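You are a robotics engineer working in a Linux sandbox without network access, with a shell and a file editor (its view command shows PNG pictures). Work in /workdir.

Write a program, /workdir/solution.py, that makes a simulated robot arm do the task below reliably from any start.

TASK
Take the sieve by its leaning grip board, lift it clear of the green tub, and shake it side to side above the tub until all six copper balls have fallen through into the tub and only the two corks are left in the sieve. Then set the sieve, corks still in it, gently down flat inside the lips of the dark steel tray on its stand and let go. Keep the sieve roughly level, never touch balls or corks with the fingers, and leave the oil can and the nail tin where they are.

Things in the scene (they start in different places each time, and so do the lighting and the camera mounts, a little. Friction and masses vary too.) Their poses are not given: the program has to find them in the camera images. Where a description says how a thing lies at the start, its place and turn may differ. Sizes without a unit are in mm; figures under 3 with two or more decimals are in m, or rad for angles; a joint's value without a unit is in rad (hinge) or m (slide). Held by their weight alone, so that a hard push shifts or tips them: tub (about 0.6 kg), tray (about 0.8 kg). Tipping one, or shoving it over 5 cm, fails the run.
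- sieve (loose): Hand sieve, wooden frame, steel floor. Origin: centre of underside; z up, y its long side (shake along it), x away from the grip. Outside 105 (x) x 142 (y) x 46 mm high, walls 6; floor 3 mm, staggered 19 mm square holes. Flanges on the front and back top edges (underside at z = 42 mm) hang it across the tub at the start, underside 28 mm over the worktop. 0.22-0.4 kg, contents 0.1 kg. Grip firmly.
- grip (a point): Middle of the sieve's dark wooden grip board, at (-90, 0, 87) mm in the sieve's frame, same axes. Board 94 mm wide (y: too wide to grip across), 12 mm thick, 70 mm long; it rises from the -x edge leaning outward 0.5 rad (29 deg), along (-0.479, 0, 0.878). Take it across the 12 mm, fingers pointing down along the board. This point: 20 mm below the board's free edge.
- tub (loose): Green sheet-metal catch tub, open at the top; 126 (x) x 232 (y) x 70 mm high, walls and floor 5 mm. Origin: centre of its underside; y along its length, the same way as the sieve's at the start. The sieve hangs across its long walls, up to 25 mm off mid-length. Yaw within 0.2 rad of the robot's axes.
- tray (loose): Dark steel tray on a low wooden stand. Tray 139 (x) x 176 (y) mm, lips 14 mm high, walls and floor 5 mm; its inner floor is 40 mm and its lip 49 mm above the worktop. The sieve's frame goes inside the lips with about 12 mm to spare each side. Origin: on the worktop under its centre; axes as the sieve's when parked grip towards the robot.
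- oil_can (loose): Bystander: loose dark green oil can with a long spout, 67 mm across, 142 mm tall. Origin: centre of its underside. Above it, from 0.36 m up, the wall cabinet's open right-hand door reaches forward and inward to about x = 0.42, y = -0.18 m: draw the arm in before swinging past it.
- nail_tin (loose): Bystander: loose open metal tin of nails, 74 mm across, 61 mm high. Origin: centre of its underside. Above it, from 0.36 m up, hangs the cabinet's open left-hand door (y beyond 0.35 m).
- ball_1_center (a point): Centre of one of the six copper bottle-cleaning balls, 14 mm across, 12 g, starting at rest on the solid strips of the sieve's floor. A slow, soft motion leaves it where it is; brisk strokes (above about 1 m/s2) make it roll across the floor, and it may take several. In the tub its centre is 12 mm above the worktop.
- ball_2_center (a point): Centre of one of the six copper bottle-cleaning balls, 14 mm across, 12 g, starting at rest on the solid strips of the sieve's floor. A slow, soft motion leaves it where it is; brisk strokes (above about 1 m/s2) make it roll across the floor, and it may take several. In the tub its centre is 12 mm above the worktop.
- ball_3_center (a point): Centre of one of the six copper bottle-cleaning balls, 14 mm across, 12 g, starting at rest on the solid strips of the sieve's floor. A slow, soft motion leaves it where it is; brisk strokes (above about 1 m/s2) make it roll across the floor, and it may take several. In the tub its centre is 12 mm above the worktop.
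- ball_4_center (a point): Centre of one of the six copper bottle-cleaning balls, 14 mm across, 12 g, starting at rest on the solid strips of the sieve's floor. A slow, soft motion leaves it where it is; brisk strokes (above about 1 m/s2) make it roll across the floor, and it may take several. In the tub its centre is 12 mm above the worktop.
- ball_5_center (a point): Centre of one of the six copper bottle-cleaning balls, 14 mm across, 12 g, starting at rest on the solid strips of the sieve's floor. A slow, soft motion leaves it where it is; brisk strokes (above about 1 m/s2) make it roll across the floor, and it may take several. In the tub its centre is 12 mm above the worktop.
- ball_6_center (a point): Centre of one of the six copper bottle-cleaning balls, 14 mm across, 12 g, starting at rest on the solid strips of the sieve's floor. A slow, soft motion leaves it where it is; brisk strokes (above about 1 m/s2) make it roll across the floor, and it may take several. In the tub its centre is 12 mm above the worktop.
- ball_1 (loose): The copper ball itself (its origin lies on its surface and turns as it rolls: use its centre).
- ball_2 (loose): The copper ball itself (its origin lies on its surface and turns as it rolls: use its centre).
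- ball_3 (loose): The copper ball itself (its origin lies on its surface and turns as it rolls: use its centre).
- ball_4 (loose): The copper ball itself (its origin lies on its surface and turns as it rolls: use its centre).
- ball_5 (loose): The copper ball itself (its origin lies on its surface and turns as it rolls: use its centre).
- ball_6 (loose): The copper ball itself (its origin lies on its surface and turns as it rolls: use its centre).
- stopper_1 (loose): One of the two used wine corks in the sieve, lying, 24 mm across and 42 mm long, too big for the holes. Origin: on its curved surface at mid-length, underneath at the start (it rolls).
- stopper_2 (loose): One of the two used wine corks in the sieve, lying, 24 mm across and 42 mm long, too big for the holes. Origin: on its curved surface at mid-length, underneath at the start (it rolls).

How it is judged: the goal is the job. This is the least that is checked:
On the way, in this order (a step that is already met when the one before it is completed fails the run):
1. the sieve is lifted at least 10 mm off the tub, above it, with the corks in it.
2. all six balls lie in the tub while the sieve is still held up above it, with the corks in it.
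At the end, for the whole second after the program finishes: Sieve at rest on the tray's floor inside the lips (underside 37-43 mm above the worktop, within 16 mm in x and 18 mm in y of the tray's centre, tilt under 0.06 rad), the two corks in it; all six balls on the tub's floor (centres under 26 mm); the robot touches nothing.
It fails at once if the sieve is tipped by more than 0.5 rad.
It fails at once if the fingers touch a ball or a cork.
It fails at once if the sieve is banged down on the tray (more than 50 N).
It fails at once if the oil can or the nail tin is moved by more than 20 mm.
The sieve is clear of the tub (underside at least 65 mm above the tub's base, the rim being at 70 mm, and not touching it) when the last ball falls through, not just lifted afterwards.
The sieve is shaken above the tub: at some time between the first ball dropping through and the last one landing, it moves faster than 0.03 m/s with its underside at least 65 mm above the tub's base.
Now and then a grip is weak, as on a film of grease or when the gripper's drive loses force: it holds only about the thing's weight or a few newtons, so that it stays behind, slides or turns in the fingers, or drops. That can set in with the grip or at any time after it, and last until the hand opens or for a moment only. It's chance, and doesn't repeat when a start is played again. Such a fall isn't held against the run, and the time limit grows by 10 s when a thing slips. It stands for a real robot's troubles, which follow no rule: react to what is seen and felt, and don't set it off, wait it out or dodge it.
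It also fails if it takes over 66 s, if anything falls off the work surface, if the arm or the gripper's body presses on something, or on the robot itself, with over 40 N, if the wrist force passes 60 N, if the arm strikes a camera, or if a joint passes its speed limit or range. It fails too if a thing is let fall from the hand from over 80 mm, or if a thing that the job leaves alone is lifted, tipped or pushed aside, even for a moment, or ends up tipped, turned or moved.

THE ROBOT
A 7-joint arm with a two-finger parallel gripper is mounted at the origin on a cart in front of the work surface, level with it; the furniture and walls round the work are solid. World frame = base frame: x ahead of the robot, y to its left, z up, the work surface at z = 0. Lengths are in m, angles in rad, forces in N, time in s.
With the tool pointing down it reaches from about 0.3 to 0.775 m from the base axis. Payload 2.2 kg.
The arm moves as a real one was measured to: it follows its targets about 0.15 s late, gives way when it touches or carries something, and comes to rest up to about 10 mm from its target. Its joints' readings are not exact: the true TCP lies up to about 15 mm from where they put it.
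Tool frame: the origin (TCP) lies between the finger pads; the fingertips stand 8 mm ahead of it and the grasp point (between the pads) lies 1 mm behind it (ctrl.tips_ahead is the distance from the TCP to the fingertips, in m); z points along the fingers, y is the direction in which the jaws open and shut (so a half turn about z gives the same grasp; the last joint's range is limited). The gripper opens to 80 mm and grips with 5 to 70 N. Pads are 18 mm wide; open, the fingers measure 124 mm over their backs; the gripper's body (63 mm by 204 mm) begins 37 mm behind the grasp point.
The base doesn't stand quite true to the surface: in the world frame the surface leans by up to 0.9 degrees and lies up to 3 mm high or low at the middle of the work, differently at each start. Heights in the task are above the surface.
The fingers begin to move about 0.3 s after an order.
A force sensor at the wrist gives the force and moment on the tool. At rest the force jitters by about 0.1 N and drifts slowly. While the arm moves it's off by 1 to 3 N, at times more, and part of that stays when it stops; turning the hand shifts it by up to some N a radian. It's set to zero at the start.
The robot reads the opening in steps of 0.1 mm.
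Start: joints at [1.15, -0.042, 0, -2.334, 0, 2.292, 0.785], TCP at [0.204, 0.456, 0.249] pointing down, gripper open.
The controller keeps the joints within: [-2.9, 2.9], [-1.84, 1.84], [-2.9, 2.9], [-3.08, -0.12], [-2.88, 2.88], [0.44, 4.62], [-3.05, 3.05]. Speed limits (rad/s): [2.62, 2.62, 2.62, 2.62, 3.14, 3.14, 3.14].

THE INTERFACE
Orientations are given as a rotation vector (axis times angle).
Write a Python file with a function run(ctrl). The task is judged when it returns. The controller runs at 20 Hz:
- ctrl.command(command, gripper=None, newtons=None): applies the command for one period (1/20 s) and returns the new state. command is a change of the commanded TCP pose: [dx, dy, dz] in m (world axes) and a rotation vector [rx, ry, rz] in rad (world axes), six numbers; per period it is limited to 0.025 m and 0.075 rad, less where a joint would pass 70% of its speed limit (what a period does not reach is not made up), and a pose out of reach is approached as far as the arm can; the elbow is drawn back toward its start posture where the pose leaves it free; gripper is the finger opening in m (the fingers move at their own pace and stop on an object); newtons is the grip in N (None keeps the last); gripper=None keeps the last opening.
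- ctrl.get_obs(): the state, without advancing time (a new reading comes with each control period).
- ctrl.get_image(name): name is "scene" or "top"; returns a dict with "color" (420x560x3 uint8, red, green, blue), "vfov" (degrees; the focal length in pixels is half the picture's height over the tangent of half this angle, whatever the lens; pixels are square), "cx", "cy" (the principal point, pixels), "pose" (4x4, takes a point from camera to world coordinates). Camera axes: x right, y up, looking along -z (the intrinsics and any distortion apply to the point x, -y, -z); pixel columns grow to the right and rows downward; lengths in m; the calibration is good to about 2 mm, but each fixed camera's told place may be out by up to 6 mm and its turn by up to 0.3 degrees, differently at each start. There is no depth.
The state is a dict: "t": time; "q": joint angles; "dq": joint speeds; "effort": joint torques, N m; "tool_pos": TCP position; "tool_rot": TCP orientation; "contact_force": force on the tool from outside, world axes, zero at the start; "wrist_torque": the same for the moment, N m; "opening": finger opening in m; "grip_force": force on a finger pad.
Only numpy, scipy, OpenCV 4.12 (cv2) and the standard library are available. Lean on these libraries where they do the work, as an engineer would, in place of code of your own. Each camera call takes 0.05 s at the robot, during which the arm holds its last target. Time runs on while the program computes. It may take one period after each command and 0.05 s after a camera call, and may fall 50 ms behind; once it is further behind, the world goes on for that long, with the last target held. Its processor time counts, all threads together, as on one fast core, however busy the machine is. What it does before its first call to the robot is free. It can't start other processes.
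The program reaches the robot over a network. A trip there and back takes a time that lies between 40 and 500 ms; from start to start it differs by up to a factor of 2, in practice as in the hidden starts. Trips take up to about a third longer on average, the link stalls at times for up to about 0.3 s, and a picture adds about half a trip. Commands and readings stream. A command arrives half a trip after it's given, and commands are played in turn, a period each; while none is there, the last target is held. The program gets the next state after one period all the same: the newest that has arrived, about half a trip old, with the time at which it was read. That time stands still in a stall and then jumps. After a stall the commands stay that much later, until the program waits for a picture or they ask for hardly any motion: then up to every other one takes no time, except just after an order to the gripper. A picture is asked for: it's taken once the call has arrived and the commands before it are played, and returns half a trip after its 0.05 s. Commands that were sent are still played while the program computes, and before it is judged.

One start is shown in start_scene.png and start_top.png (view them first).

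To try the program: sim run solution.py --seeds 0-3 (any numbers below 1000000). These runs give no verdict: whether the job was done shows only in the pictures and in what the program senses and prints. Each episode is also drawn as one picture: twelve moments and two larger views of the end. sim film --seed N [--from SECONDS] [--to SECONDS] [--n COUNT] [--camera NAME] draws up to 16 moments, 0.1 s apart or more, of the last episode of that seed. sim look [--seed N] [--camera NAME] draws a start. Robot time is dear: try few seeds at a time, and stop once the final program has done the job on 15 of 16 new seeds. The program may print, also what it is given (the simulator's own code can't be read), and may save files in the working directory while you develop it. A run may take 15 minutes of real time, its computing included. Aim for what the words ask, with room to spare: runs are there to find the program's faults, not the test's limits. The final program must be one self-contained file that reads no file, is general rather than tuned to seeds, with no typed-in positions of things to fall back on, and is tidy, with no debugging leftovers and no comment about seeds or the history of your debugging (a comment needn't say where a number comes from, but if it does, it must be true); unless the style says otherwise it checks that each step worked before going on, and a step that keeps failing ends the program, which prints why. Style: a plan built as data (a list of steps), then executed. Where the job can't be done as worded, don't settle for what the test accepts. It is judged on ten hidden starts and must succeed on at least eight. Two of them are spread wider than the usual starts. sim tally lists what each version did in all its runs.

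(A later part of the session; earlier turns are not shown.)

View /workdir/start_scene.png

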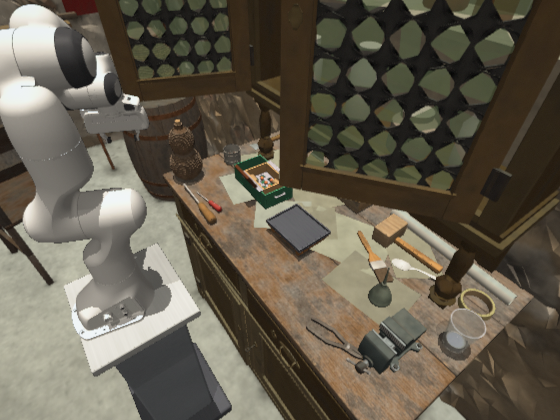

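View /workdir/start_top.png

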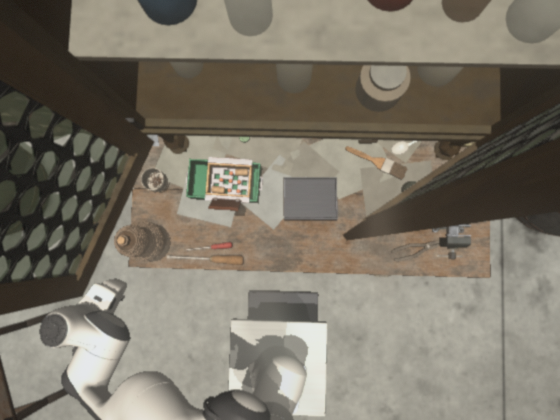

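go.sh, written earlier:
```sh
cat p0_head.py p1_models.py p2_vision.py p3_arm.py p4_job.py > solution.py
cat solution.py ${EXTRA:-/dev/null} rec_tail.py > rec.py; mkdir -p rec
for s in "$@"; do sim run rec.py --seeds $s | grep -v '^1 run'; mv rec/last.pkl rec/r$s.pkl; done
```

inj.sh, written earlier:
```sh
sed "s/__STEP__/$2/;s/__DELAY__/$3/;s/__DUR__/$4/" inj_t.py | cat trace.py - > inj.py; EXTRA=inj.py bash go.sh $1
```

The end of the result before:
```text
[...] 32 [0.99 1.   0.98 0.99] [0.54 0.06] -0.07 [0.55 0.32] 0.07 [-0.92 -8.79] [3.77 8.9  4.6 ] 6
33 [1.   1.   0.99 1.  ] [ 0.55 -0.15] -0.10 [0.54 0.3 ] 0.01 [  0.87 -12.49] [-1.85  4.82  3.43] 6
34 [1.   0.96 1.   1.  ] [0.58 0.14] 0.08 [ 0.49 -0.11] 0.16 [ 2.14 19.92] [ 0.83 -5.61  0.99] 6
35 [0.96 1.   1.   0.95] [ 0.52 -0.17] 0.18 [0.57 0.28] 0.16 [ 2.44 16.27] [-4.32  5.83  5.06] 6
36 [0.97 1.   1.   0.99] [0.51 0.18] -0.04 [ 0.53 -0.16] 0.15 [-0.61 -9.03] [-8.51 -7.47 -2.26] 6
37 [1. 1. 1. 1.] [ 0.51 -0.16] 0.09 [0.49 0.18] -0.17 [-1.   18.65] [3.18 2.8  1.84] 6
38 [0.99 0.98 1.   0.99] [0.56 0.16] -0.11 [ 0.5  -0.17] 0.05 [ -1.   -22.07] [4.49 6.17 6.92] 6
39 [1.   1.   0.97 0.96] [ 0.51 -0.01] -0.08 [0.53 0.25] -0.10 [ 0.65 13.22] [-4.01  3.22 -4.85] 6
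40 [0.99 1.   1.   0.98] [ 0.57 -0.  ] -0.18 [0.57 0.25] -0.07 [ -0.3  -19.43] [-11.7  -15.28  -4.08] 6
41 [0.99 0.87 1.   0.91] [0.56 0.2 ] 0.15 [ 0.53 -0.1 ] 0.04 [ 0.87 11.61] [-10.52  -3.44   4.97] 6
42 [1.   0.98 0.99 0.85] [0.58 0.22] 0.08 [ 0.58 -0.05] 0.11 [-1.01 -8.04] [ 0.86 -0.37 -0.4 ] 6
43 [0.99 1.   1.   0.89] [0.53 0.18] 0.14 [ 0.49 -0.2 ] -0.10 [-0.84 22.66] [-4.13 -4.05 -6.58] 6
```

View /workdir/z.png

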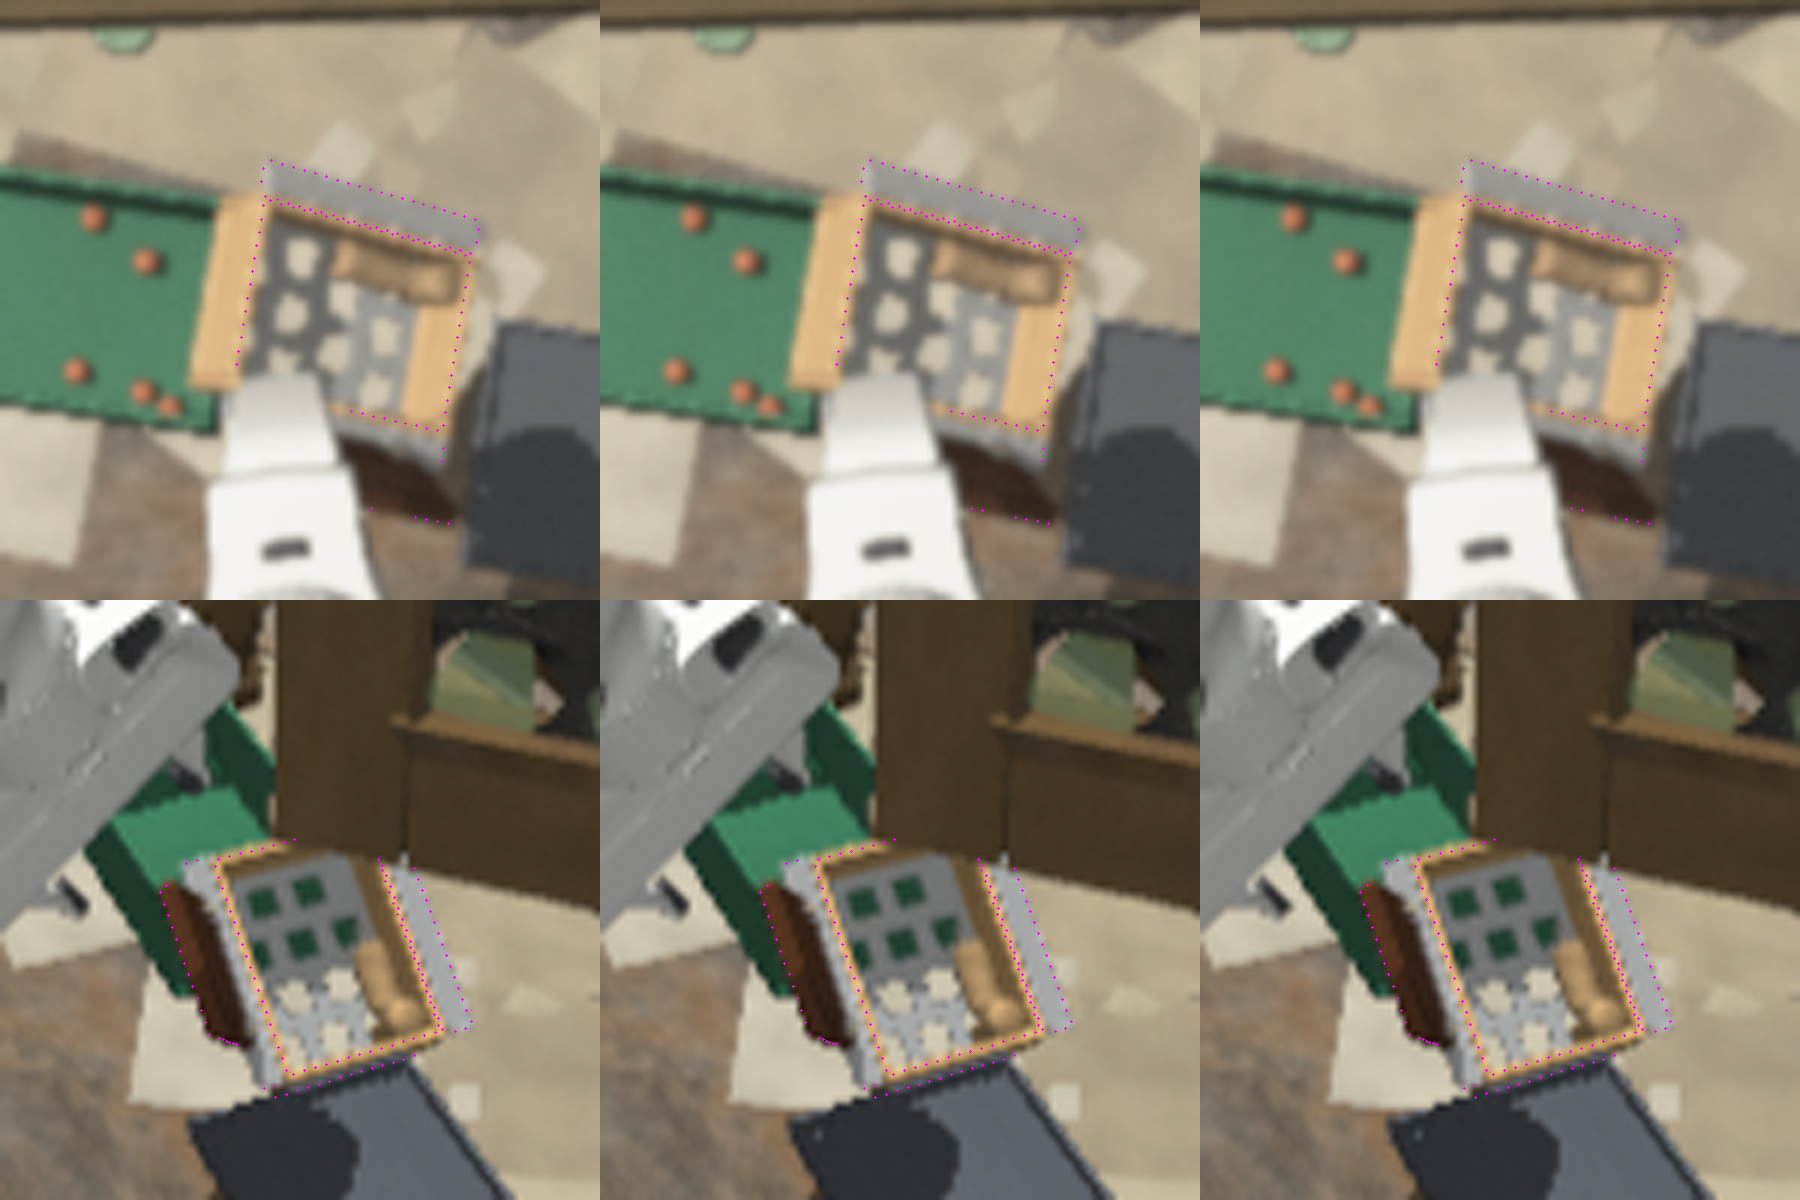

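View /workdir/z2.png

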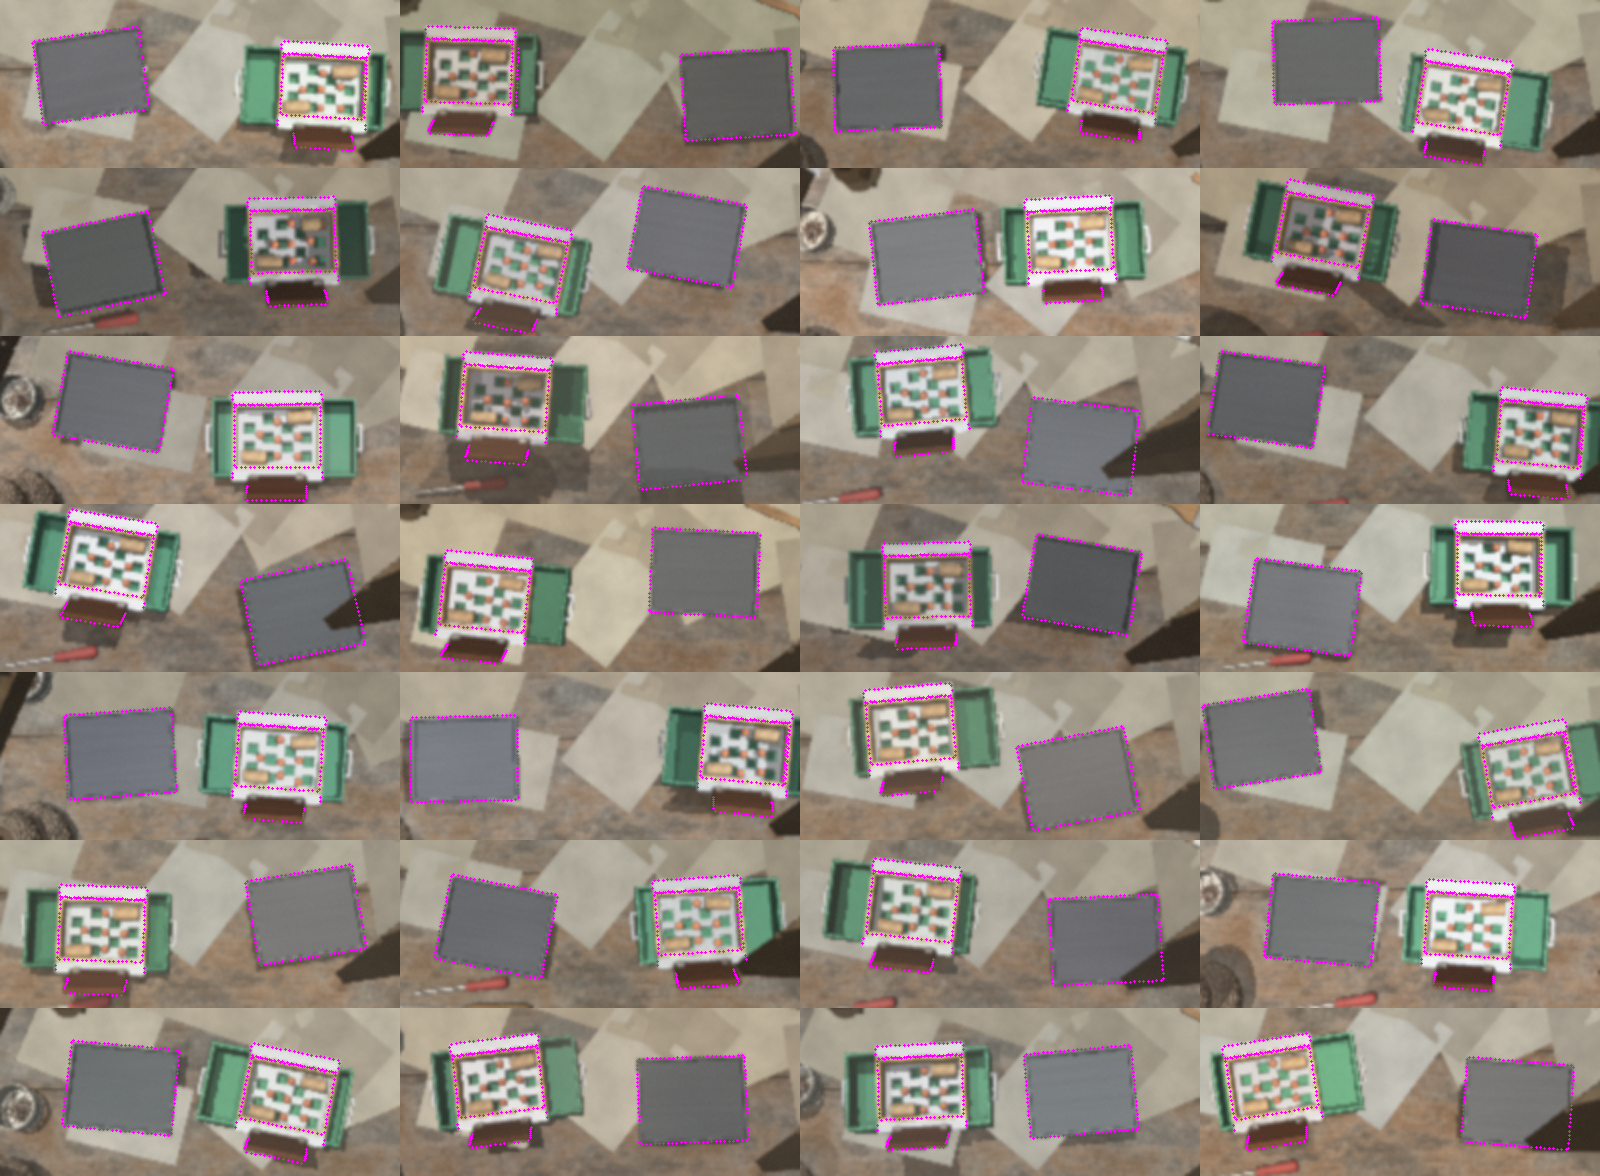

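```bash
cd /workdir && cat p0_head.py p1_models.py p2_vision.py p3_arm.py p4_job.py > solution.py && cat -n solution.py | sed -n 1,560p
```

```bash
cd /workdir && cat -n solution.py | sed -n '560,$p'; cat go.sh inj.sh trace.py
```

```text
     1	"""Sift the copper balls into the tub, then park the sieve on its tray.
     2	
     3	The job is the list PLAN at the end of this file. Each step checks its own result; a step that
     4	fails names the step to go back to, and one that keeps failing ends the program with the reason.
     5	Poses are 4x4 matrices, lengths are in m, angles in rad.
     6	"""
     7	from collections import Counter, namedtuple
     8	from functools import partial
     9	
    10	import cv2
    11	import numpy as np
    12	from scipy.ndimage import gaussian_filter1d, map_coordinates, maximum_filter1d
    13	from scipy.spatial.transform import Rotation
    14	
    15	cv2.setNumThreads(1)
    16	inv = np.linalg.inv
    17	
    18	
    19	# ---------------------------------------------------------------- poses
    20	
    21	def pose(position=(0, 0, 0), rotvec=(0, 0, 0)):
    22	    T = np.eye(4)
    23	    T[:3, :3] = Rotation.from_rotvec(rotvec).as_matrix()
    24	    T[:3, 3] = position
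    25	    return T
    26	
    27	
    28	def upright(x, y, z, yaw):
    29	    return pose((x, y, z), (0, 0, yaw))
    30	
    31	
    32	def yaw_of(T):
    33	    return np.arctan2(T[1, 0], T[0, 0])
    34	
    35	
    36	def tilt_of(T):
    37	    return np.arccos(np.clip(T[2, 2], -1, 1))
    38	
    39	
    40	def apply(T, points):
    41	    return points @ T[:3, :3].T + T[:3, 3]
    42	
    43	
    44	def twist(A, B):
    45	    """The shift and the turn, in world axes, that take pose A to pose B."""
    46	    return np.r_[B[:3, 3] - A[:3, 3], Rotation.from_matrix(B[:3, :3] @ A[:3, :3].T).as_rotvec()]
    47	
    48	
    49	def displaced(T, change):
    50	    """Pose T after a shift and a turn about its own origin, both in world axes."""
    51	    moved = pose(T[:3, 3] + change[:3], change[3:])
    52	    moved[:3, :3] = moved[:3, :3] @ T[:3, :3]
    53	    return moved
    54	
    55	
    56	def raised(T, height):
    57	    return pose((0, 0, height)) @ T
    58	
    59	
    60	# ---------------------------------------------------------------- shapes of the things
    61	
    62	TUB_RIM = 0.070
    63	TRAY_FLOOR, TRAY_LIP = 0.040, 0.049
    64	SIEVE_TOP, SIEVE_HANGS_AT = 0.046, 0.028
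    65	SIEVE_CORNERS = np.array([(x, y, 0) for x in (-0.0525, 0.0525) for y in (-0.071, 0.071)])
    66	SIEVE_MASS = 0.38       # kg, typical, with its contents
    67	BOARD_THICKNESS = 0.012
    68	BALLS = 6
    69	# The grip point in the sieve's frame, with z up along the board.
    70	BOARD = pose((-0.090, 0, 0.087), (0, -0.5, 0))
    71	TOOL_DOWN = pose(rotvec=np.array([1, 1, 0]) * np.pi / np.sqrt(2))
    72	HOLES = np.array([(x, y) for xs, ys in (((-0.031, 0, 0.031), (0.0155, -0.0465)),
    73	                                        ((-0.0155, 0.0155), (0.0465, -0.0155)))
    74	                  for x in xs for y in ys])
    75	# Lower edges of the open cabinet doors: free corner, hinge.
    76	DOORS = (((0.425, -0.168), (0.675, -0.51)), ((0.33, 0.48), (0.68, 0.33)))
    77	DOOR_BOTTOM = 0.36
    78	
    79	# Points on a thing's edges, the edge's direction, the direction to the side that is higher in the
    80	# named colour feature, and whether the line is a narrow ridge of that feature rather than a step.
    81	Edges = namedtuple('Edges', 'points along inward feature ridge')
    82	Box = namedtuple('Box', 'pose half')
    83	
    84	
    85	def edge(a, b, inward, feature, ridge=False, frame=np.eye(4)):
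    86	    length = np.linalg.norm(np.subtract(b, a))
    87	    count = max(2, round(length / 0.007))
    88	    points = np.linspace(a, b, 2 * count + 1)[1::2]
    89	    return placed(Edges(points, np.tile(np.subtract(b, a) / length, (count, 1)), np.tile(inward, (count, 1)),
    90	                        np.full(count, feature), np.full(count, ridge)), frame)
    91	
    92	
    93	def join(*parts):
    94	    return Edges(*map(np.concatenate, zip(*parts)))
    95	
    96	
    97	def placed(edges, T):
    98	    return edges._replace(points=apply(T, edges.points), along=edges.along @ T[:3, :3].T,
    99	                          inward=edges.inward @ T[:3, :3].T)
   100	
   101	
   102	def outline(x, y, bottom, top, feature, eye=(0, 0, 1), ridge=False):
   103	    """The outline of a box as seen from eye: the sides that face the eye end at their bottom."""
   104	    sides = []
   105	    for s in (-1, 1):
   106	        z = bottom if s * eye[0] > x else top
   107	        sides.append(edge((s * x, -y, z), (s * x, y, z), (-s, 0, 0), feature, ridge))
   108	        z = bottom if s * eye[1] > y else top
   109	        sides.append(edge((-x, s * y, z), (x, s * y, z), (0, -s, 0), feature, ridge))
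   110	    return join(*sides)
   111	
   112	
   113	def boxes_at(T, boxes):
   114	    return [Box(T @ box.pose, box.half) for box in boxes]
   115	
   116	
   117	def walls(x, y, height, half_thickness):
   118	    z = height / 2
   119	    return ([Box(pose((s * x, 0, z)), (half_thickness, y, z)) for s in (-1, 1)]
   120	            + [Box(pose((0, s * y, z)), (x, half_thickness, z)) for s in (-1, 1)])
   121	
   122	
   123	def door_box(corner, hinge, margin=0.0):
   124	    along = np.subtract(hinge, corner)
   125	    middle = np.add(hinge, corner) / 2
   126	    return Box(upright(*middle, DOOR_BOTTOM + 0.5, np.arctan2(along[1], along[0])),
   127	               np.array([np.linalg.norm(along) / 2, 0.010, 0.5]) + margin)
   128	
   129	
   130	GREEN, GREY, WHITE, PALE_WOOD, DARK_WOOD, WARM, HAND = range(7)
   131	
   132	TUB_OUTLINE = (0.063, 0.116, 0, TUB_RIM, GREEN)
   133	TRAY_OUTLINE = (0.0695, 0.088, TRAY_LIP - 0.014, TRAY_LIP, GREY)
   134	SIEVE_EDGES = join(
   135	    outline(0.0495, 0.068, SIEVE_TOP, SIEVE_TOP, PALE_WOOD, ridge=True),
   136	    edge((0.0705, -0.071, 0.045), (0.0705, 0.071, 0.045), (-1, 0, 0), WHITE),
   137	    edge((0.051, -0.071, 0.046), (0.051, 0.071, 0.046), (1, 0, 0), WHITE),
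   138	    *(edge((s * 0.055, t * 0.071, 0.045), (s * 0.069, t * 0.071, 0.045), (0, -t, 0), WHITE)
   139	      for s in (-1, 1) for t in (-1, 1)),
   140	    edge((-0.05, -0.071, 0), (0.05, -0.071, 0), (0, 0, 1), WARM),
   141	    edge((-0.004, -0.046, 0.019), (-0.004, 0.046, 0.019), (1, 0, 0), DARK_WOOD, frame=BOARD),
   142	    *(edge((0, s * 0.046, -0.025), (0, s * 0.046, 0.019), (0, -s, 0), DARK_WOOD, frame=BOARD)
   143	      for s in (-1, 1)))
   144	# The lower outline of the hand's body on its right side, a plain patch of that side, and the dark
   145	# button on the front of the wrist, all in the tool's frame.
   146	HAND_EDGES = edge((-0.018, -0.085, -0.038), (-0.018, 0.085, -0.038), (0, 0, -1), HAND)
   147	HAND_PATCH = np.array([(-0.02, y, -0.054) for y in np.linspace(-0.08, 0.08, 13)])
   148	WRIST_BUTTON = np.array([0, 0.0607, -0.139])
   149	
   150	TUB_BOXES = walls(0.0605, 0.1135, TUB_RIM - 0.001, 0.002)
   151	SIEVE_BOXES = walls(0.0495, 0.068, SIEVE_TOP - 0.001, 0.002) + [
   152	    Box(BOARD @ pose((0, 0, -0.015)), (0.005, 0.045, 0.034)),
   153	    *(Box(pose((s * 0.061, 0, 0.0435)), (0.008, 0.069, 0.002)) for s in (-1, 1))]
   154	SIEVE_BULK = [Box(pose((0, 0, 0.023)), (0.077, 0.078, 0.026))]
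   155	HAND_BOXES = [Box(pose((0, 0, -0.072)), (0.028, 0.104, 0.038)),
   156	              Box(pose((0, 0.045, -0.135)), (0.034, 0.042, 0.028)),
   157	              Box(pose((0, 0, -0.200)), (0.055, 0.055, 0.100)),
   158	              Box(pose((0, 0, -0.015)), (0.013, 0.030, 0.025))]
   159	DOOR_BOXES = [door_box(*door) for door in DOORS]
   160	DOOR_SHADES = [door_box(*door, margin=0.012) for door in DOORS]
   161	
   162	# Looks from above, for the coarse search: feature, weight, and x and y ranges of a patch.
   163	TUB_LOOK = ((GREEN, -1, (-0.080, 0.080), (-0.133, 0.133)), (GREEN, 2, (-0.063, 0.063), (-0.116, 0.116)))
   164	TRAY_LOOK = ((GREY, -1, (-0.085, 0.085), (-0.104, 0.104)), (GREY, 2, (-0.069, 0.069), (-0.088, 0.088)))
   165	SIEVE_LOOK = (
   166	    *((PALE_WOOD, weight, (s * 0.0495 - w, s * 0.0495 + w), (-0.07, 0.07))
   167	      for s in (-1, 1) for weight, w in ((3, 0.004), (-1, 0.012))),
   168	    *((PALE_WOOD, weight, (-0.05, 0.05), (s * 0.068 - w, s * 0.068 + w))
   169	      for s in (-1, 1) for weight, w in ((3, 0.004), (-1, 0.012))),
   170	    (WHITE, 1, (0.054, 0.070), (-0.07, 0.07)), (WHITE, -1, (0.072, 0.088), (-0.07, 0.07)),
   171	    (DARK_WOOD, 0.5, (-0.100, -0.068), (-0.045, 0.045)))
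   172	
   173	
   174	# ---------------------------------------------------------------- vision
   175	
   176	class View:
   177	    """One picture with its calibration and its colour features, each spanning about 0 to 1."""
   178	
   179	    def __init__(self, image, shift=(0, 0, 0)):
   180	        self.rgb = image['color'].astype(np.float32)
   181	        self.pose = pose(shift) @ image['pose']
   182	        self.eye = self.pose[:3, 3]
   183	        self.focal = len(self.rgb) / 2 / np.tan(np.radians(image['vfov']) / 2)
   184	        self.centre = np.array([image['cx'], image['cy']])
   185	        r, g, b = cv2.split(self.rgb)
   186	        total = r + g + b + 30
   187	        self.redness = (r - g) / total
   188	        self.copper = self.redness - 0.7 * np.maximum(g - b, 0) / total     # red rather than yellow
   189	        green = np.clip(-self.redness / 0.09, 0, 1)
   190	        grey = np.clip(1.2 - (r - b) / total / 0.06, 0, 1) * (1 - green) * np.clip((560 - total) / 60, 0, 1)
   191	        self.features = np.stack([green, grey, b / 110, (2 * r - b) / 170, np.clip(self.redness / 0.12, 0, 1.3),
   192	                                  (r - b) / 80, np.zeros_like(r)])
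   193	
   194	    def project(self, points):
   195	        local = (points - self.eye) @ self.pose[:3, :3]
   196	        return self.centre + self.focal * local[..., :2] * (-1, 1) / local[..., 2:]
   197	
   198	    def sample(self, feature, pixels):
   199	        layer = np.broadcast_to(feature, pixels.shape[:-1])
   200	        return map_coordinates(self.features, (layer, pixels[..., 1], pixels[..., 0]), order=1, mode='nearest')
   201	
   202	    def rectified(self, layer, T, xs, ys):
   203	        """A layer of the picture resampled on a grid in the x-y plane of pose T."""
   204	        grid = np.stack(np.meshgrid(xs, ys, [0.0], indexing='ij'), -1)[:, :, 0]
   205	        pixels = self.project(apply(T, grid)).astype(np.float32)
   206	        return cv2.remap(layer, pixels, None, cv2.INTER_LINEAR)
   207	
   208	    def sees(self, points, boxes):
   209	        """Which of the points have a line of sight that passes none of the boxes."""
   210	        clear = np.ones(len(points), bool)
   211	        for box in boxes:
   212	            back = inv(box.pose)
   213	            start = apply(back, points)
   214	            ray = apply(back, self.eye) - start + 1e-12
   215	            low, high = (-np.array(box.half) - start) / ray, (np.array(box.half) - start) / ray
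   216	            enter, leave = np.minimum(low, high).max(1), np.maximum(low, high).min(1)
   217	            clear &= (enter > leave) | (leave < 0.002)
   218	        return clear
   219	
   220	
   221	def coarse_search(view, look, height, yaws, near=(0, 0), within=np.inf):
   222	    """The place and yaw on the bench at which a look matches the overhead view best."""
   223	    cell = 0.004
   224	    xs, ys = np.arange(0.30, 0.80, cell), np.arange(-0.45, 0.55, cell)
   225	    layers = {f: view.rectified(view.features[f], pose((0, 0, height)), xs, ys) for f, *_ in look}
   226	    gx, gy = np.mgrid[-37:38, -37:38] * cell
   227	    too_far = np.hypot(xs[:, None] - near[0], ys - near[1]) > within
   228	    best = (-np.inf, None)
   229	    for yaw in yaws:
   230	        x, y = np.cos(yaw) * gx + np.sin(yaw) * gy, np.cos(yaw) * gy - np.sin(yaw) * gx
   231	        kernels = {f: np.zeros(gx.shape, np.float32) for f in layers}
   232	        for f, weight, (x0, x1), (y0, y1) in look:
   233	            inside = np.minimum(np.minimum(x - x0, x1 - x), np.minimum(y - y0, y1 - y))
   234	            kernels[f] += weight * np.clip(inside / cell + 0.5, 0, 1)
   235	        score = sum(cv2.filter2D(layers[f], -1, kernels[f]) for f in layers)
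   236	        score[too_far] = -1e9
   237	        i, j = np.unravel_index(score.argmax(), score.shape)
   238	        if score[i, j] > best[0]:
   239	            best = (score[i, j], (xs[i], ys[j], yaw))
   240	    return best[1]
   241	
   242	
   243	def visible_edges(edges, T, view, boxes):
   244	    """The edge points in sight, in the world, and their unit normals in the picture."""
   245	    world = placed(edges, T)
   246	    pixels = view.project(world.points)
   247	    along = view.project(world.points + 0.001 * world.along) - pixels
   248	    normals = along[:, ::-1] * (1, -1) / (np.linalg.norm(along, axis=1, keepdims=True) + 1e-9)
   249	    facing = np.sum(normals * (view.project(world.points + 0.001 * world.inward) - pixels), axis=1)
   250	    keep = view.sees(world.points, boxes) & (np.abs(facing) > 0.04)
   251	    return Edges(*(part[keep] for part in world)), (normals * np.sign(facing)[:, None])[keep]
   252	
   253	
   254	def edge_strength(view, edges, pixels, normals):
   255	    """How much the picture looks like each edge at the pixels (..., points, 2)."""
   256	    ridge = edges.ridge[:, None]
   257	    reach = normals * np.where(ridge, 1.8, 0.9)
   258	    inner, outer = view.sample(edges.feature, pixels + reach), view.sample(edges.feature, pixels - reach)
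   259	    return np.where(edges.ridge, view.sample(edges.feature, pixels) - (inner + outer) / 2, inner - outer)
   260	
   261	
   262	def search_near(edges, T, views, sigma, boxes, rounds=4, count=400):
   263	    """Cross-entropy search round pose T for the pose whose edges match the pictures best."""
   264	    rng = np.random.default_rng(0)
   265	    seen = [(view, *visible_edges(edges, T, view, boxes)) for view in views]
   266	    mean, spread = np.zeros(6), np.diag(np.square(sigma))
   267	    for _ in range(rounds):
   268	        trials = np.vstack([mean, rng.multivariate_normal(mean, spread, count)])
   269	        turns = Rotation.from_rotvec(trials[:, 3:]).as_matrix()
   270	        score = -0.5 * np.square(trials / sigma).sum(1)
   271	        for view, world, normals in seen:
   272	            some = Edges(*(part[::2] for part in world))
   273	            points = (some.points - T[:3, 3]) @ turns.transpose(0, 2, 1) + T[:3, 3] + trials[:, None, :3]
   274	            score += 3 * np.clip(edge_strength(view, some, view.project(points), normals[::2]), -0.1, 0.6).sum(1)
   275	        elite = trials[np.argsort(-score)[:count // 25]]
   276	        mean, spread = elite[0], 0.8 * np.cov(elite.T) + 0.05 * spread
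   277	    return displaced(T, mean)
   278	
   279	
   280	def fit(edges, prior, views, sigma, boxes=(), own_boxes=()):
   281	    """Robust least-squares fit of a thing's edges to the pictures.
   282	
   283	    sigma is the uncertainty of the prior pose. Returns the pose, and the share of the edge
   284	    points in sight that were found within a pixel of where that pose puts them.
< truncated lines 285-293 >
...3	            pixels = view.project(world.points)
   294	            strength = edge_strength(view, world, pixels + offsets[:, None, None] * normals, normals)
   295	            peak = strength.max(0)
   296	            near_peak = np.clip(strength - 0.8 * peak, 0, None) + 1e-9
   297	            errors.append(offsets @ near_peak / near_peak.sum(0))
   298	            weights.append(np.clip((peak - 0.08) / 0.25, 0, 1))
   299	            slope = np.stack([np.sum(normals * (view.project(world.points + 1e-4 * axis) - pixels), 1) / 1e-4
   300	                              for axis in np.eye(3)], 1)
   301	            rows.append(np.c_[slope, np.cross(world.points - T[:3, 3], slope)])
   302	        rows, errors, weights = map(np.concatenate, (rows, errors, weights))
   303	        root = np.sqrt(weights / (1 + (errors / (0.35 * reach)) ** 2)) / 0.8
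   304	        change = np.linalg.lstsq(np.vstack([rows * root[:, None], np.diag(1 / sigma)]),
   305	                                 np.r_[errors * root, twist(T, prior) / sigma], rcond=None)[0]
   306	        T = displaced(T, change)
   307	    found = (np.abs(errors) < 1) & (weights > 0.3)
   308	    return T, found.sum() / max(len(found), 20)
   309	
   310	
   311	YAWS = np.arange(-0.48, 0.5, 0.06)
   312	ON_BENCH = (0.005, 0.005, 1e-4, 1e-4, 1e-4, 0.04)
   313	IN_HAND = (0.006, 0.006, 0.006, 0.05, 0.05, 0.05)
   314	SLIPPED = (0.010, 0.010, 0.010, 0.12, 0.12, 0.08)
   315	SHIFT_ONLY = (0.010, 0.010, 0.010, 1e-4, 1e-4, 1e-4)
   316	
   317	
   318	def find_box(top, look, shape, boxes, near=None):
   319	    """Find the tub or the tray in the overhead view, near a given pose or anywhere."""
   320	    if near is None:
   321	        x, y, yaw = coarse_search(top, look, shape[3], YAWS)
   322	        near = upright(x, y, 0, yaw)
   323	    return fit(outline(*shape, eye=apply(inv(near), top.eye)), near, [top], ON_BENCH, boxes)
   324	
   325	
   326	def find_slipped_sieve(top, side, boxes, expected):
   327	    """Find the sieve round the pose it had: still there, hanging from the fingers, or fallen, level or tipped."""
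   328	    guesses = [expected @ BOARD @ pose(rotvec=(0, droop, 0)) @ inv(BOARD) for droop in (0, 0.17, 0.34)]
   329	    x, y, yaw = coarse_search(top, SIEVE_LOOK, TUB_RIM + 0.015, yaw_of(expected) + YAWS, expected[:2, 3], 0.07)
   330	    ray = np.array([x, y, TUB_RIM + 0.015]) - top.eye
   331	    rests = [(z, 0, 0) for z in (SIEVE_HANGS_AT, 0.05, TUB_RIM, 0)]
   332	    for s in (1, -1):
   333	        rests += [(z, *tip) for z in (0.025, 0.055) for tip in ((s * 0.3, 0), (0, s * 0.3))]
   334	        rests += [(0.045, s * 0.6, 0), (0.04, 0, s * 0.6)]
   335	    for z, roll, pitch in rests:
   336	        rim = top.eye + ray * (z + SIEVE_TOP - top.eye[2]) / ray[2]
   337	        guesses.append(upright(*rim, yaw) @ pose(rotvec=(roll, pitch, 0)) @ pose((0, 0, -SIEVE_TOP)))
   338	    fits = []
   339	    for guess in guesses:
   340	        fits.append(fit(SIEVE_EDGES, guess, [top, side], SLIPPED, boxes, SIEVE_BOXES))
   341	        if fits[-1][1] > 0.9:
   342	            break
   343	    for sigma in (SLIPPED, IN_HAND):
   344	        best, _ = max(fits, key=lambda found: found[1])
   345	        fits.append(fit(SIEVE_EDGES, best, [top, side], sigma, boxes, SIEVE_BOXES))
   346	    return max(fits[-2:], key=lambda found: found[1])
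   347	
   348	
   349	def find_spots(top, layer, least, plane, half, boxes):
   350	    """Ball-sized spots where a layer exceeds least, within a rectangle of a plane; their places in it."""
   351	    xs, ys = (np.arange(-h, h + 1e-6, 0.001) for h in half)
   352	    patch = cv2.GaussianBlur(top.rectified(layer, plane, xs, ys), (0, 0), 1.5)
   353	    spots = []
   354	    while patch.max() > least:
   355	        i, j = np.unravel_index(patch.argmax(), patch.shape)
   356	        cv2.circle(patch, (int(j), int(i)), 10, -1, cv2.FILLED)
   357	        spots.append((xs[i], ys[j], 0))
   358	    spots = np.reshape(spots, (-1, 3))
   359	    return spots[top.sees(apply(plane, spots), boxes), :2]
   360	
   361	
   362	def balls_in_tub(top, tub, boxes):
   363	    return len(find_spots(top, top.redness, 0.03, tub @ pose((0, 0, 0.014)), (0.054, 0.107), boxes))
   364	
   365	
   366	def balls_in_sieve(top, sieve, boxes):
   367	    """Copper that shows in a hole lies in the tub below and is left out."""
   368	    spots = find_spots(top, top.copper, 0.045, sieve @ pose((0, 0, 0.010)), (0.041, 0.060), boxes)
   369	    return int(np.sum(np.abs(spots[:, None] - HOLES).max(2).min(1) > 0.008))
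   370	
   371	
   372	def find_hand(top, side, tool, boxes):
   373	    """The shift from where the joints put the tool to where the cameras see it, or None.
   374	
   375	    The wrist's button fixes it across the overhead view, and the hand's lower edge, if in
   376	    sight, along that view.
   377	    """
   378	    button = tool @ pose(WRIST_BUTTON)
   379	    button[:3, :3] = np.eye(3)
   380	    grid = np.arange(-0.04, 0.0405, 0.001)
   381	    grey = top.rectified(top.rgb.mean(2), button, grid, grid)
   382	    filled = cv2.morphologyEx(grey, cv2.MORPH_CLOSE, np.ones((19, 19)))
   383	    dark = cv2.GaussianBlur((filled - grey) * (filled > 0.85 * grey.max()), (0, 0), 3)
   384	    dark *= np.hypot(*np.meshgrid(grid, grid)) < 0.028
   385	    if dark.max() < 30:
   386	        return None
   387	    _, labels = cv2.connectedComponents(np.uint8(dark > dark.max() / 2))
   388	    i, j = np.nonzero(labels == labels.flat[dark.argmax()])
   389	    across = np.array([grid[i].mean(), grid[j].mean(), 0])
   390	
   391	    ray = (top.eye - button[:3, 3]) / (top.eye - button[:3, 3])[2]
   392	    seen = pose(across) @ tool
   393	    patch = apply(seen, HAND_PATCH)
   394	    patch = patch[side.sees(patch, boxes)]
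   395	    edges, normals = visible_edges(HAND_EDGES, seen, side, boxes)
   396	    if len(patch) < 2 or len(normals) < 5:
   397	        return across
   398	    u, v = np.round(side.project(patch)).astype(int).T
   399	    side.features[HAND] = np.exp(-np.square((side.rgb - np.median(side.rgb[v, u], axis=0)) / 45).sum(2))
   400	    heights = np.arange(-0.016, 0.0161, 0.0005)
   401	    pixels = side.project(edges.points + heights[:, None, None] * ray)
   402	    strength = edge_strength(side, edges, pixels, normals).mean(1)
   403	    if strength.max() < 0.25:
   404	        return across
   405	    return across + ray * heights[strength > 0.8 * strength.max()].mean()
   406	
   407	
   408	# ---------------------------------------------------------------- arm
   409	
   410	PERIOD = 0.05
   411	LINKS = ((0, 0.333, 0), (0, 0, -1), (0, 0.316, 1), (0.0825, 0, 1), (-0.0825, 0.384, -1), (0, 0, 1), (0.088, 0, 1))
   412	LINK_POSES = [pose((a, 0, 0), (turn * np.pi / 2, 0, 0)) @ pose((0, 0, d)) for a, d, turn in LINKS]
   413	FLANGE_TO_TOOL = upright(0, 0, 0.2104, -np.pi / 4)
   414	JOINT_LOW = np.array([-2.9, -1.84, -2.9, -3.08, -2.88, 0.44, -3.05])
   415	JOINT_HIGH = np.array([2.9, 1.84, 2.9, -0.12, 2.88, 4.62, 3.05])
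   416	JOINT_PACE = 0.42 * np.array([2.62] * 4 + [3.14] * 3)
   417	# How fast, per second, the controller draws each joint to its start value where the pose leaves it free.
   418	POSTURE_PULL = np.array([0, 0, 0.6, 0, 0.6, 0, 0.08])
   419	STEERING = 2.2                                  # gain of the feedback on the tool's path, per second
   420	FINGER_SPEED = 0.1                              # of the opening, m/s
   421	LEVER = np.array([1, 1, 1, 0.3, 0.3, 0.3])      # weighs a turn against a shift
   422	# Joint 6: stiffness (N m/rad), dry friction (N m), and the mass moments beyond it, along the
   423	# tool (kg m) and at joint 7 (kg).
   424	WRIST_STIFFNESS, WRIST_FRICTION, WRIST_MASSES = 45, 0.85, (0.21, 2.9)
   425	# Spheres that cover the forearm and wrist: link, centre in that link's frame, radius.
   426	ARM_SPHERES = ((4, (0, 0, 0), 0.060), (4, (0, 0.075, 0), 0.058), (4, (0, 0.06, -0.10), 0.055),
   427	             (4, (0, 0, -0.22), 0.060), (6, (0, 0, -0.045), 0.052), (6, (0, 0, 0.02), 0.052),
   428	             (6, (0, 0, 0.08), 0.050))
   429	
   430	
   431	def kinematics(q):
   432	    """Link poses, tool poses and Jacobians for a batch of joint vectors."""
   433	    turns = np.tile(np.eye(4), (*q.shape, 1, 1))
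   434	    turns[..., 0, 0] = turns[..., 1, 1] = np.cos(q)
   435	    turns[..., 1, 0], turns[..., 0, 1] = np.sin(q), -np.sin(q)
   436	    links, T = np.empty_like(turns), np.eye(4)
   437	    for i, link in enumerate(LINK_POSES):
   438	        T = links[:, i] = T @ link @ turns[:, i]
   439	    tool = T @ FLANGE_TO_TOOL
   440	    axes = links[..., :3, 2]
   441	    jacobian = np.concatenate([np.cross(axes, tool[:, None, :3, 3] - links[..., :3, 3]), axes], 2)
   442	    return links, tool, jacobian.transpose(0, 2, 1)
   443	
   444	
   445	def door_clearance(links):
   446	    centres = np.stack([links[:, i, :3, :3] @ centre + links[:, i, :3, 3] for i, centre, _ in ARM_SPHERES], 1)
   447	    gaps = [np.linalg.norm(np.clip(np.abs(apply(inv(door.pose), centres)) - door.half, 0, None), axis=2)
   448	            for door in DOOR_BOXES]
   449	    return (np.min(gaps, 0) - [radius for *_, radius in ARM_SPHERES]).min(1)
   450	
   451	
   452	def predict(q, rest, goals, speed, steps, dwell=0.0):
   453	    """What the controller makes of straight moves from a batch of joint vectors to a batch of poses.
   454	
   455	    The grip is close to the arm's shoulder and wrist singularities, where a small move of the tool
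   456	    can take a large one of the joints. Returns the joints at the end, the time each part of the
   457	    move needs, and a penalty for coming near a joint limit or a cabinet door.
   458	    """
   459	    goals = np.broadcast_to(goals, (len(q), 4, 4))
   460	    times, risk = [], np.zeros(len(q))
   461	    for left in range(steps, 0, -1):
   462	        links, tool, J = kinematics(q)
   463	        turn = Rotation.from_matrix(goals[:, :3, :3] @ tool[:, :3, :3].transpose(0, 2, 1)).as_rotvec()
   464	        change = np.c_[goals[:, :3, 3] - tool[:, :3, 3], turn] / left
   465	        solver = np.linalg.solve(J @ J.transpose(0, 2, 1) + 1e-5 * np.eye(6), J).transpose(0, 2, 1)
   466	        dq = np.einsum('bij,bj->bi', solver, change)
   467	        time = np.max([np.abs(dq / JOINT_PACE).max(1), np.linalg.norm(change[:, :3], axis=1) / speed,
   468	                       np.linalg.norm(change[:, 3:], axis=1) / (3 * speed)], 0)
   469	        pull = POSTURE_PULL * (rest - q) * np.minimum(time + dwell / steps, 1)[:, None]
   470	        q = np.clip(q + dq + pull - np.einsum('bij,bj->bi', solver @ J, pull), JOINT_LOW, JOINT_HIGH)
   471	        margin = np.minimum(q - JOINT_LOW, JOINT_HIGH - q).min(1)
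   472	        risk = np.maximum(risk, 6 * np.clip(1 - margin / 0.3, 0, None) ** 2
   473	                          + 8 * np.clip(1 - door_clearance(links) / 0.05, 0, None) ** 2)
   474	        times.append(time)
   475	    return q, np.array(times).T, risk
   476	
   477	
   478	def best_route(q, rest, legs, extra_cost=0.0):
   479	    """The index of the best of some routes, given as legs of (one goal per route, speed, dwell, steps).
   480	
   481	    Each is tried from three slightly different postures, so as not to choose one on a knife's edge.
   482	    """
   483	    count = len(legs[0][0])
   484	    q = q + np.repeat([-0.03, 0, 0.03], count)[:, None] * (1, 0, -1, 0, 1, 0, -1)
   485	    cost = np.zeros(len(q))
   486	    for goals, speed, dwell, steps in legs:
   487	        q, times, risk = predict(q, rest, np.tile(goals, (3, 1, 1)), speed, steps, dwell)
   488	        cost += times.sum(1) + risk
   489	    return (cost.reshape(3, count).max(0) + extra_cost).argmin()
   490	
   491	
   492	class Failed(Exception):
   493	    """A step did not work."""
   494	
   495	
   496	class Arm:
   497	    """Smooth, paced moves of the tool, in the frame of the robot's own readings."""
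   498	
   499	    def __init__(self, ctrl):
   500	        self.ctrl = ctrl
   501	        self.obs = ctrl.get_obs()
   502	        self.history = [self.obs]
   503	        self.rest = np.array(self.obs['q'])
   504	        self.aim, self.aim_q = self.tool, self.rest
   505	        self.watch = None
   506	
   507	    @property
   508	    def tool(self):
   509	        return pose(self.obs['tool_pos'], self.obs['tool_rot'])
   510	
   511	    def forearm_boxes(self):
   512	        link = kinematics(np.array(self.obs['q'])[None])[0][0, 4]
   513	        return [Box(link @ pose(centre), [0.9 * radius] * 3) for i, centre, radius in ARM_SPHERES if i == 4]
   514	
   515	    def recent(self, key, count=4):
   516	        return np.mean([obs[key] for obs in self.history[-count:]], axis=0)
   517	
   518	    def send(self, change=np.zeros(6), gripper=None, newtons=None):
   519	        """One control period. Returns whether a new reading came."""
   520	        self.obs = self.ctrl.command(change, gripper, newtons)
   521	        self.aim = displaced(self.aim, change)
   522	        fresh = self.obs['t'] > self.history[-1]['t']
   523	        if fresh:
   524	            self.history.append(self.obs)
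   525	            if self.watch:
   526	                self.watch()
   527	        return fresh
   528	
   529	    def wait(self, done, least, most):
   530	        for tick in range(round(most / PERIOD)):
   531	            if self.send() and tick * PERIOD >= least and done():
   532	                return True
   533	        return False
   534	
   535	    def settle(self):
   536	        """Wait for the tool to stop."""
   537	        def still():
   538	            before = self.history[-3]
   539	            return np.linalg.norm(self.obs['tool_pos'] - before['tool_pos']) < 0.0004
   540	
   541	        self.wait(still, 0.3, 1.5)
   542	        self.start_from_here()
   543	
   544	    def start_from_here(self):
   545	        """Count further moves from where the tool really is."""
   546	        self.aim, self.aim_q = self.tool, np.array(self.obs['q'])
   547	
   548	    def wrist_slack(self, goal, load_place, load_mass):
   549	        """The extra command that brings joint 6 to the point of giving way, for a loaded move to goal.
   550	
   551	        Friction holds that joint still over about 0.05 rad of command when it reverses, which would
   552	        tilt the tool by as much. Its torque tells where in that band it stands.
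   553	        """
   554	        q = np.array(self.obs['q'])[None]
   555	        (links,), (tool,), (J,) = kinematics(q)
   556	        halfway = displaced(tool, twist(tool, goal) / 2)
   557	        direction = np.sign(predict(q, self.rest, halfway, 0.06, 6)[0][0, 5] - q[0, 5])
   558	        axis, hub = links[5, :3, 2], links[5, :3, 3]
   559	        masses = (WRIST_MASSES[0] * tool[:3, 2] + WRIST_MASSES[1] * (links[6, :3, 3] - hub)
   560	                  + load_mass * (load_place - hub))
```

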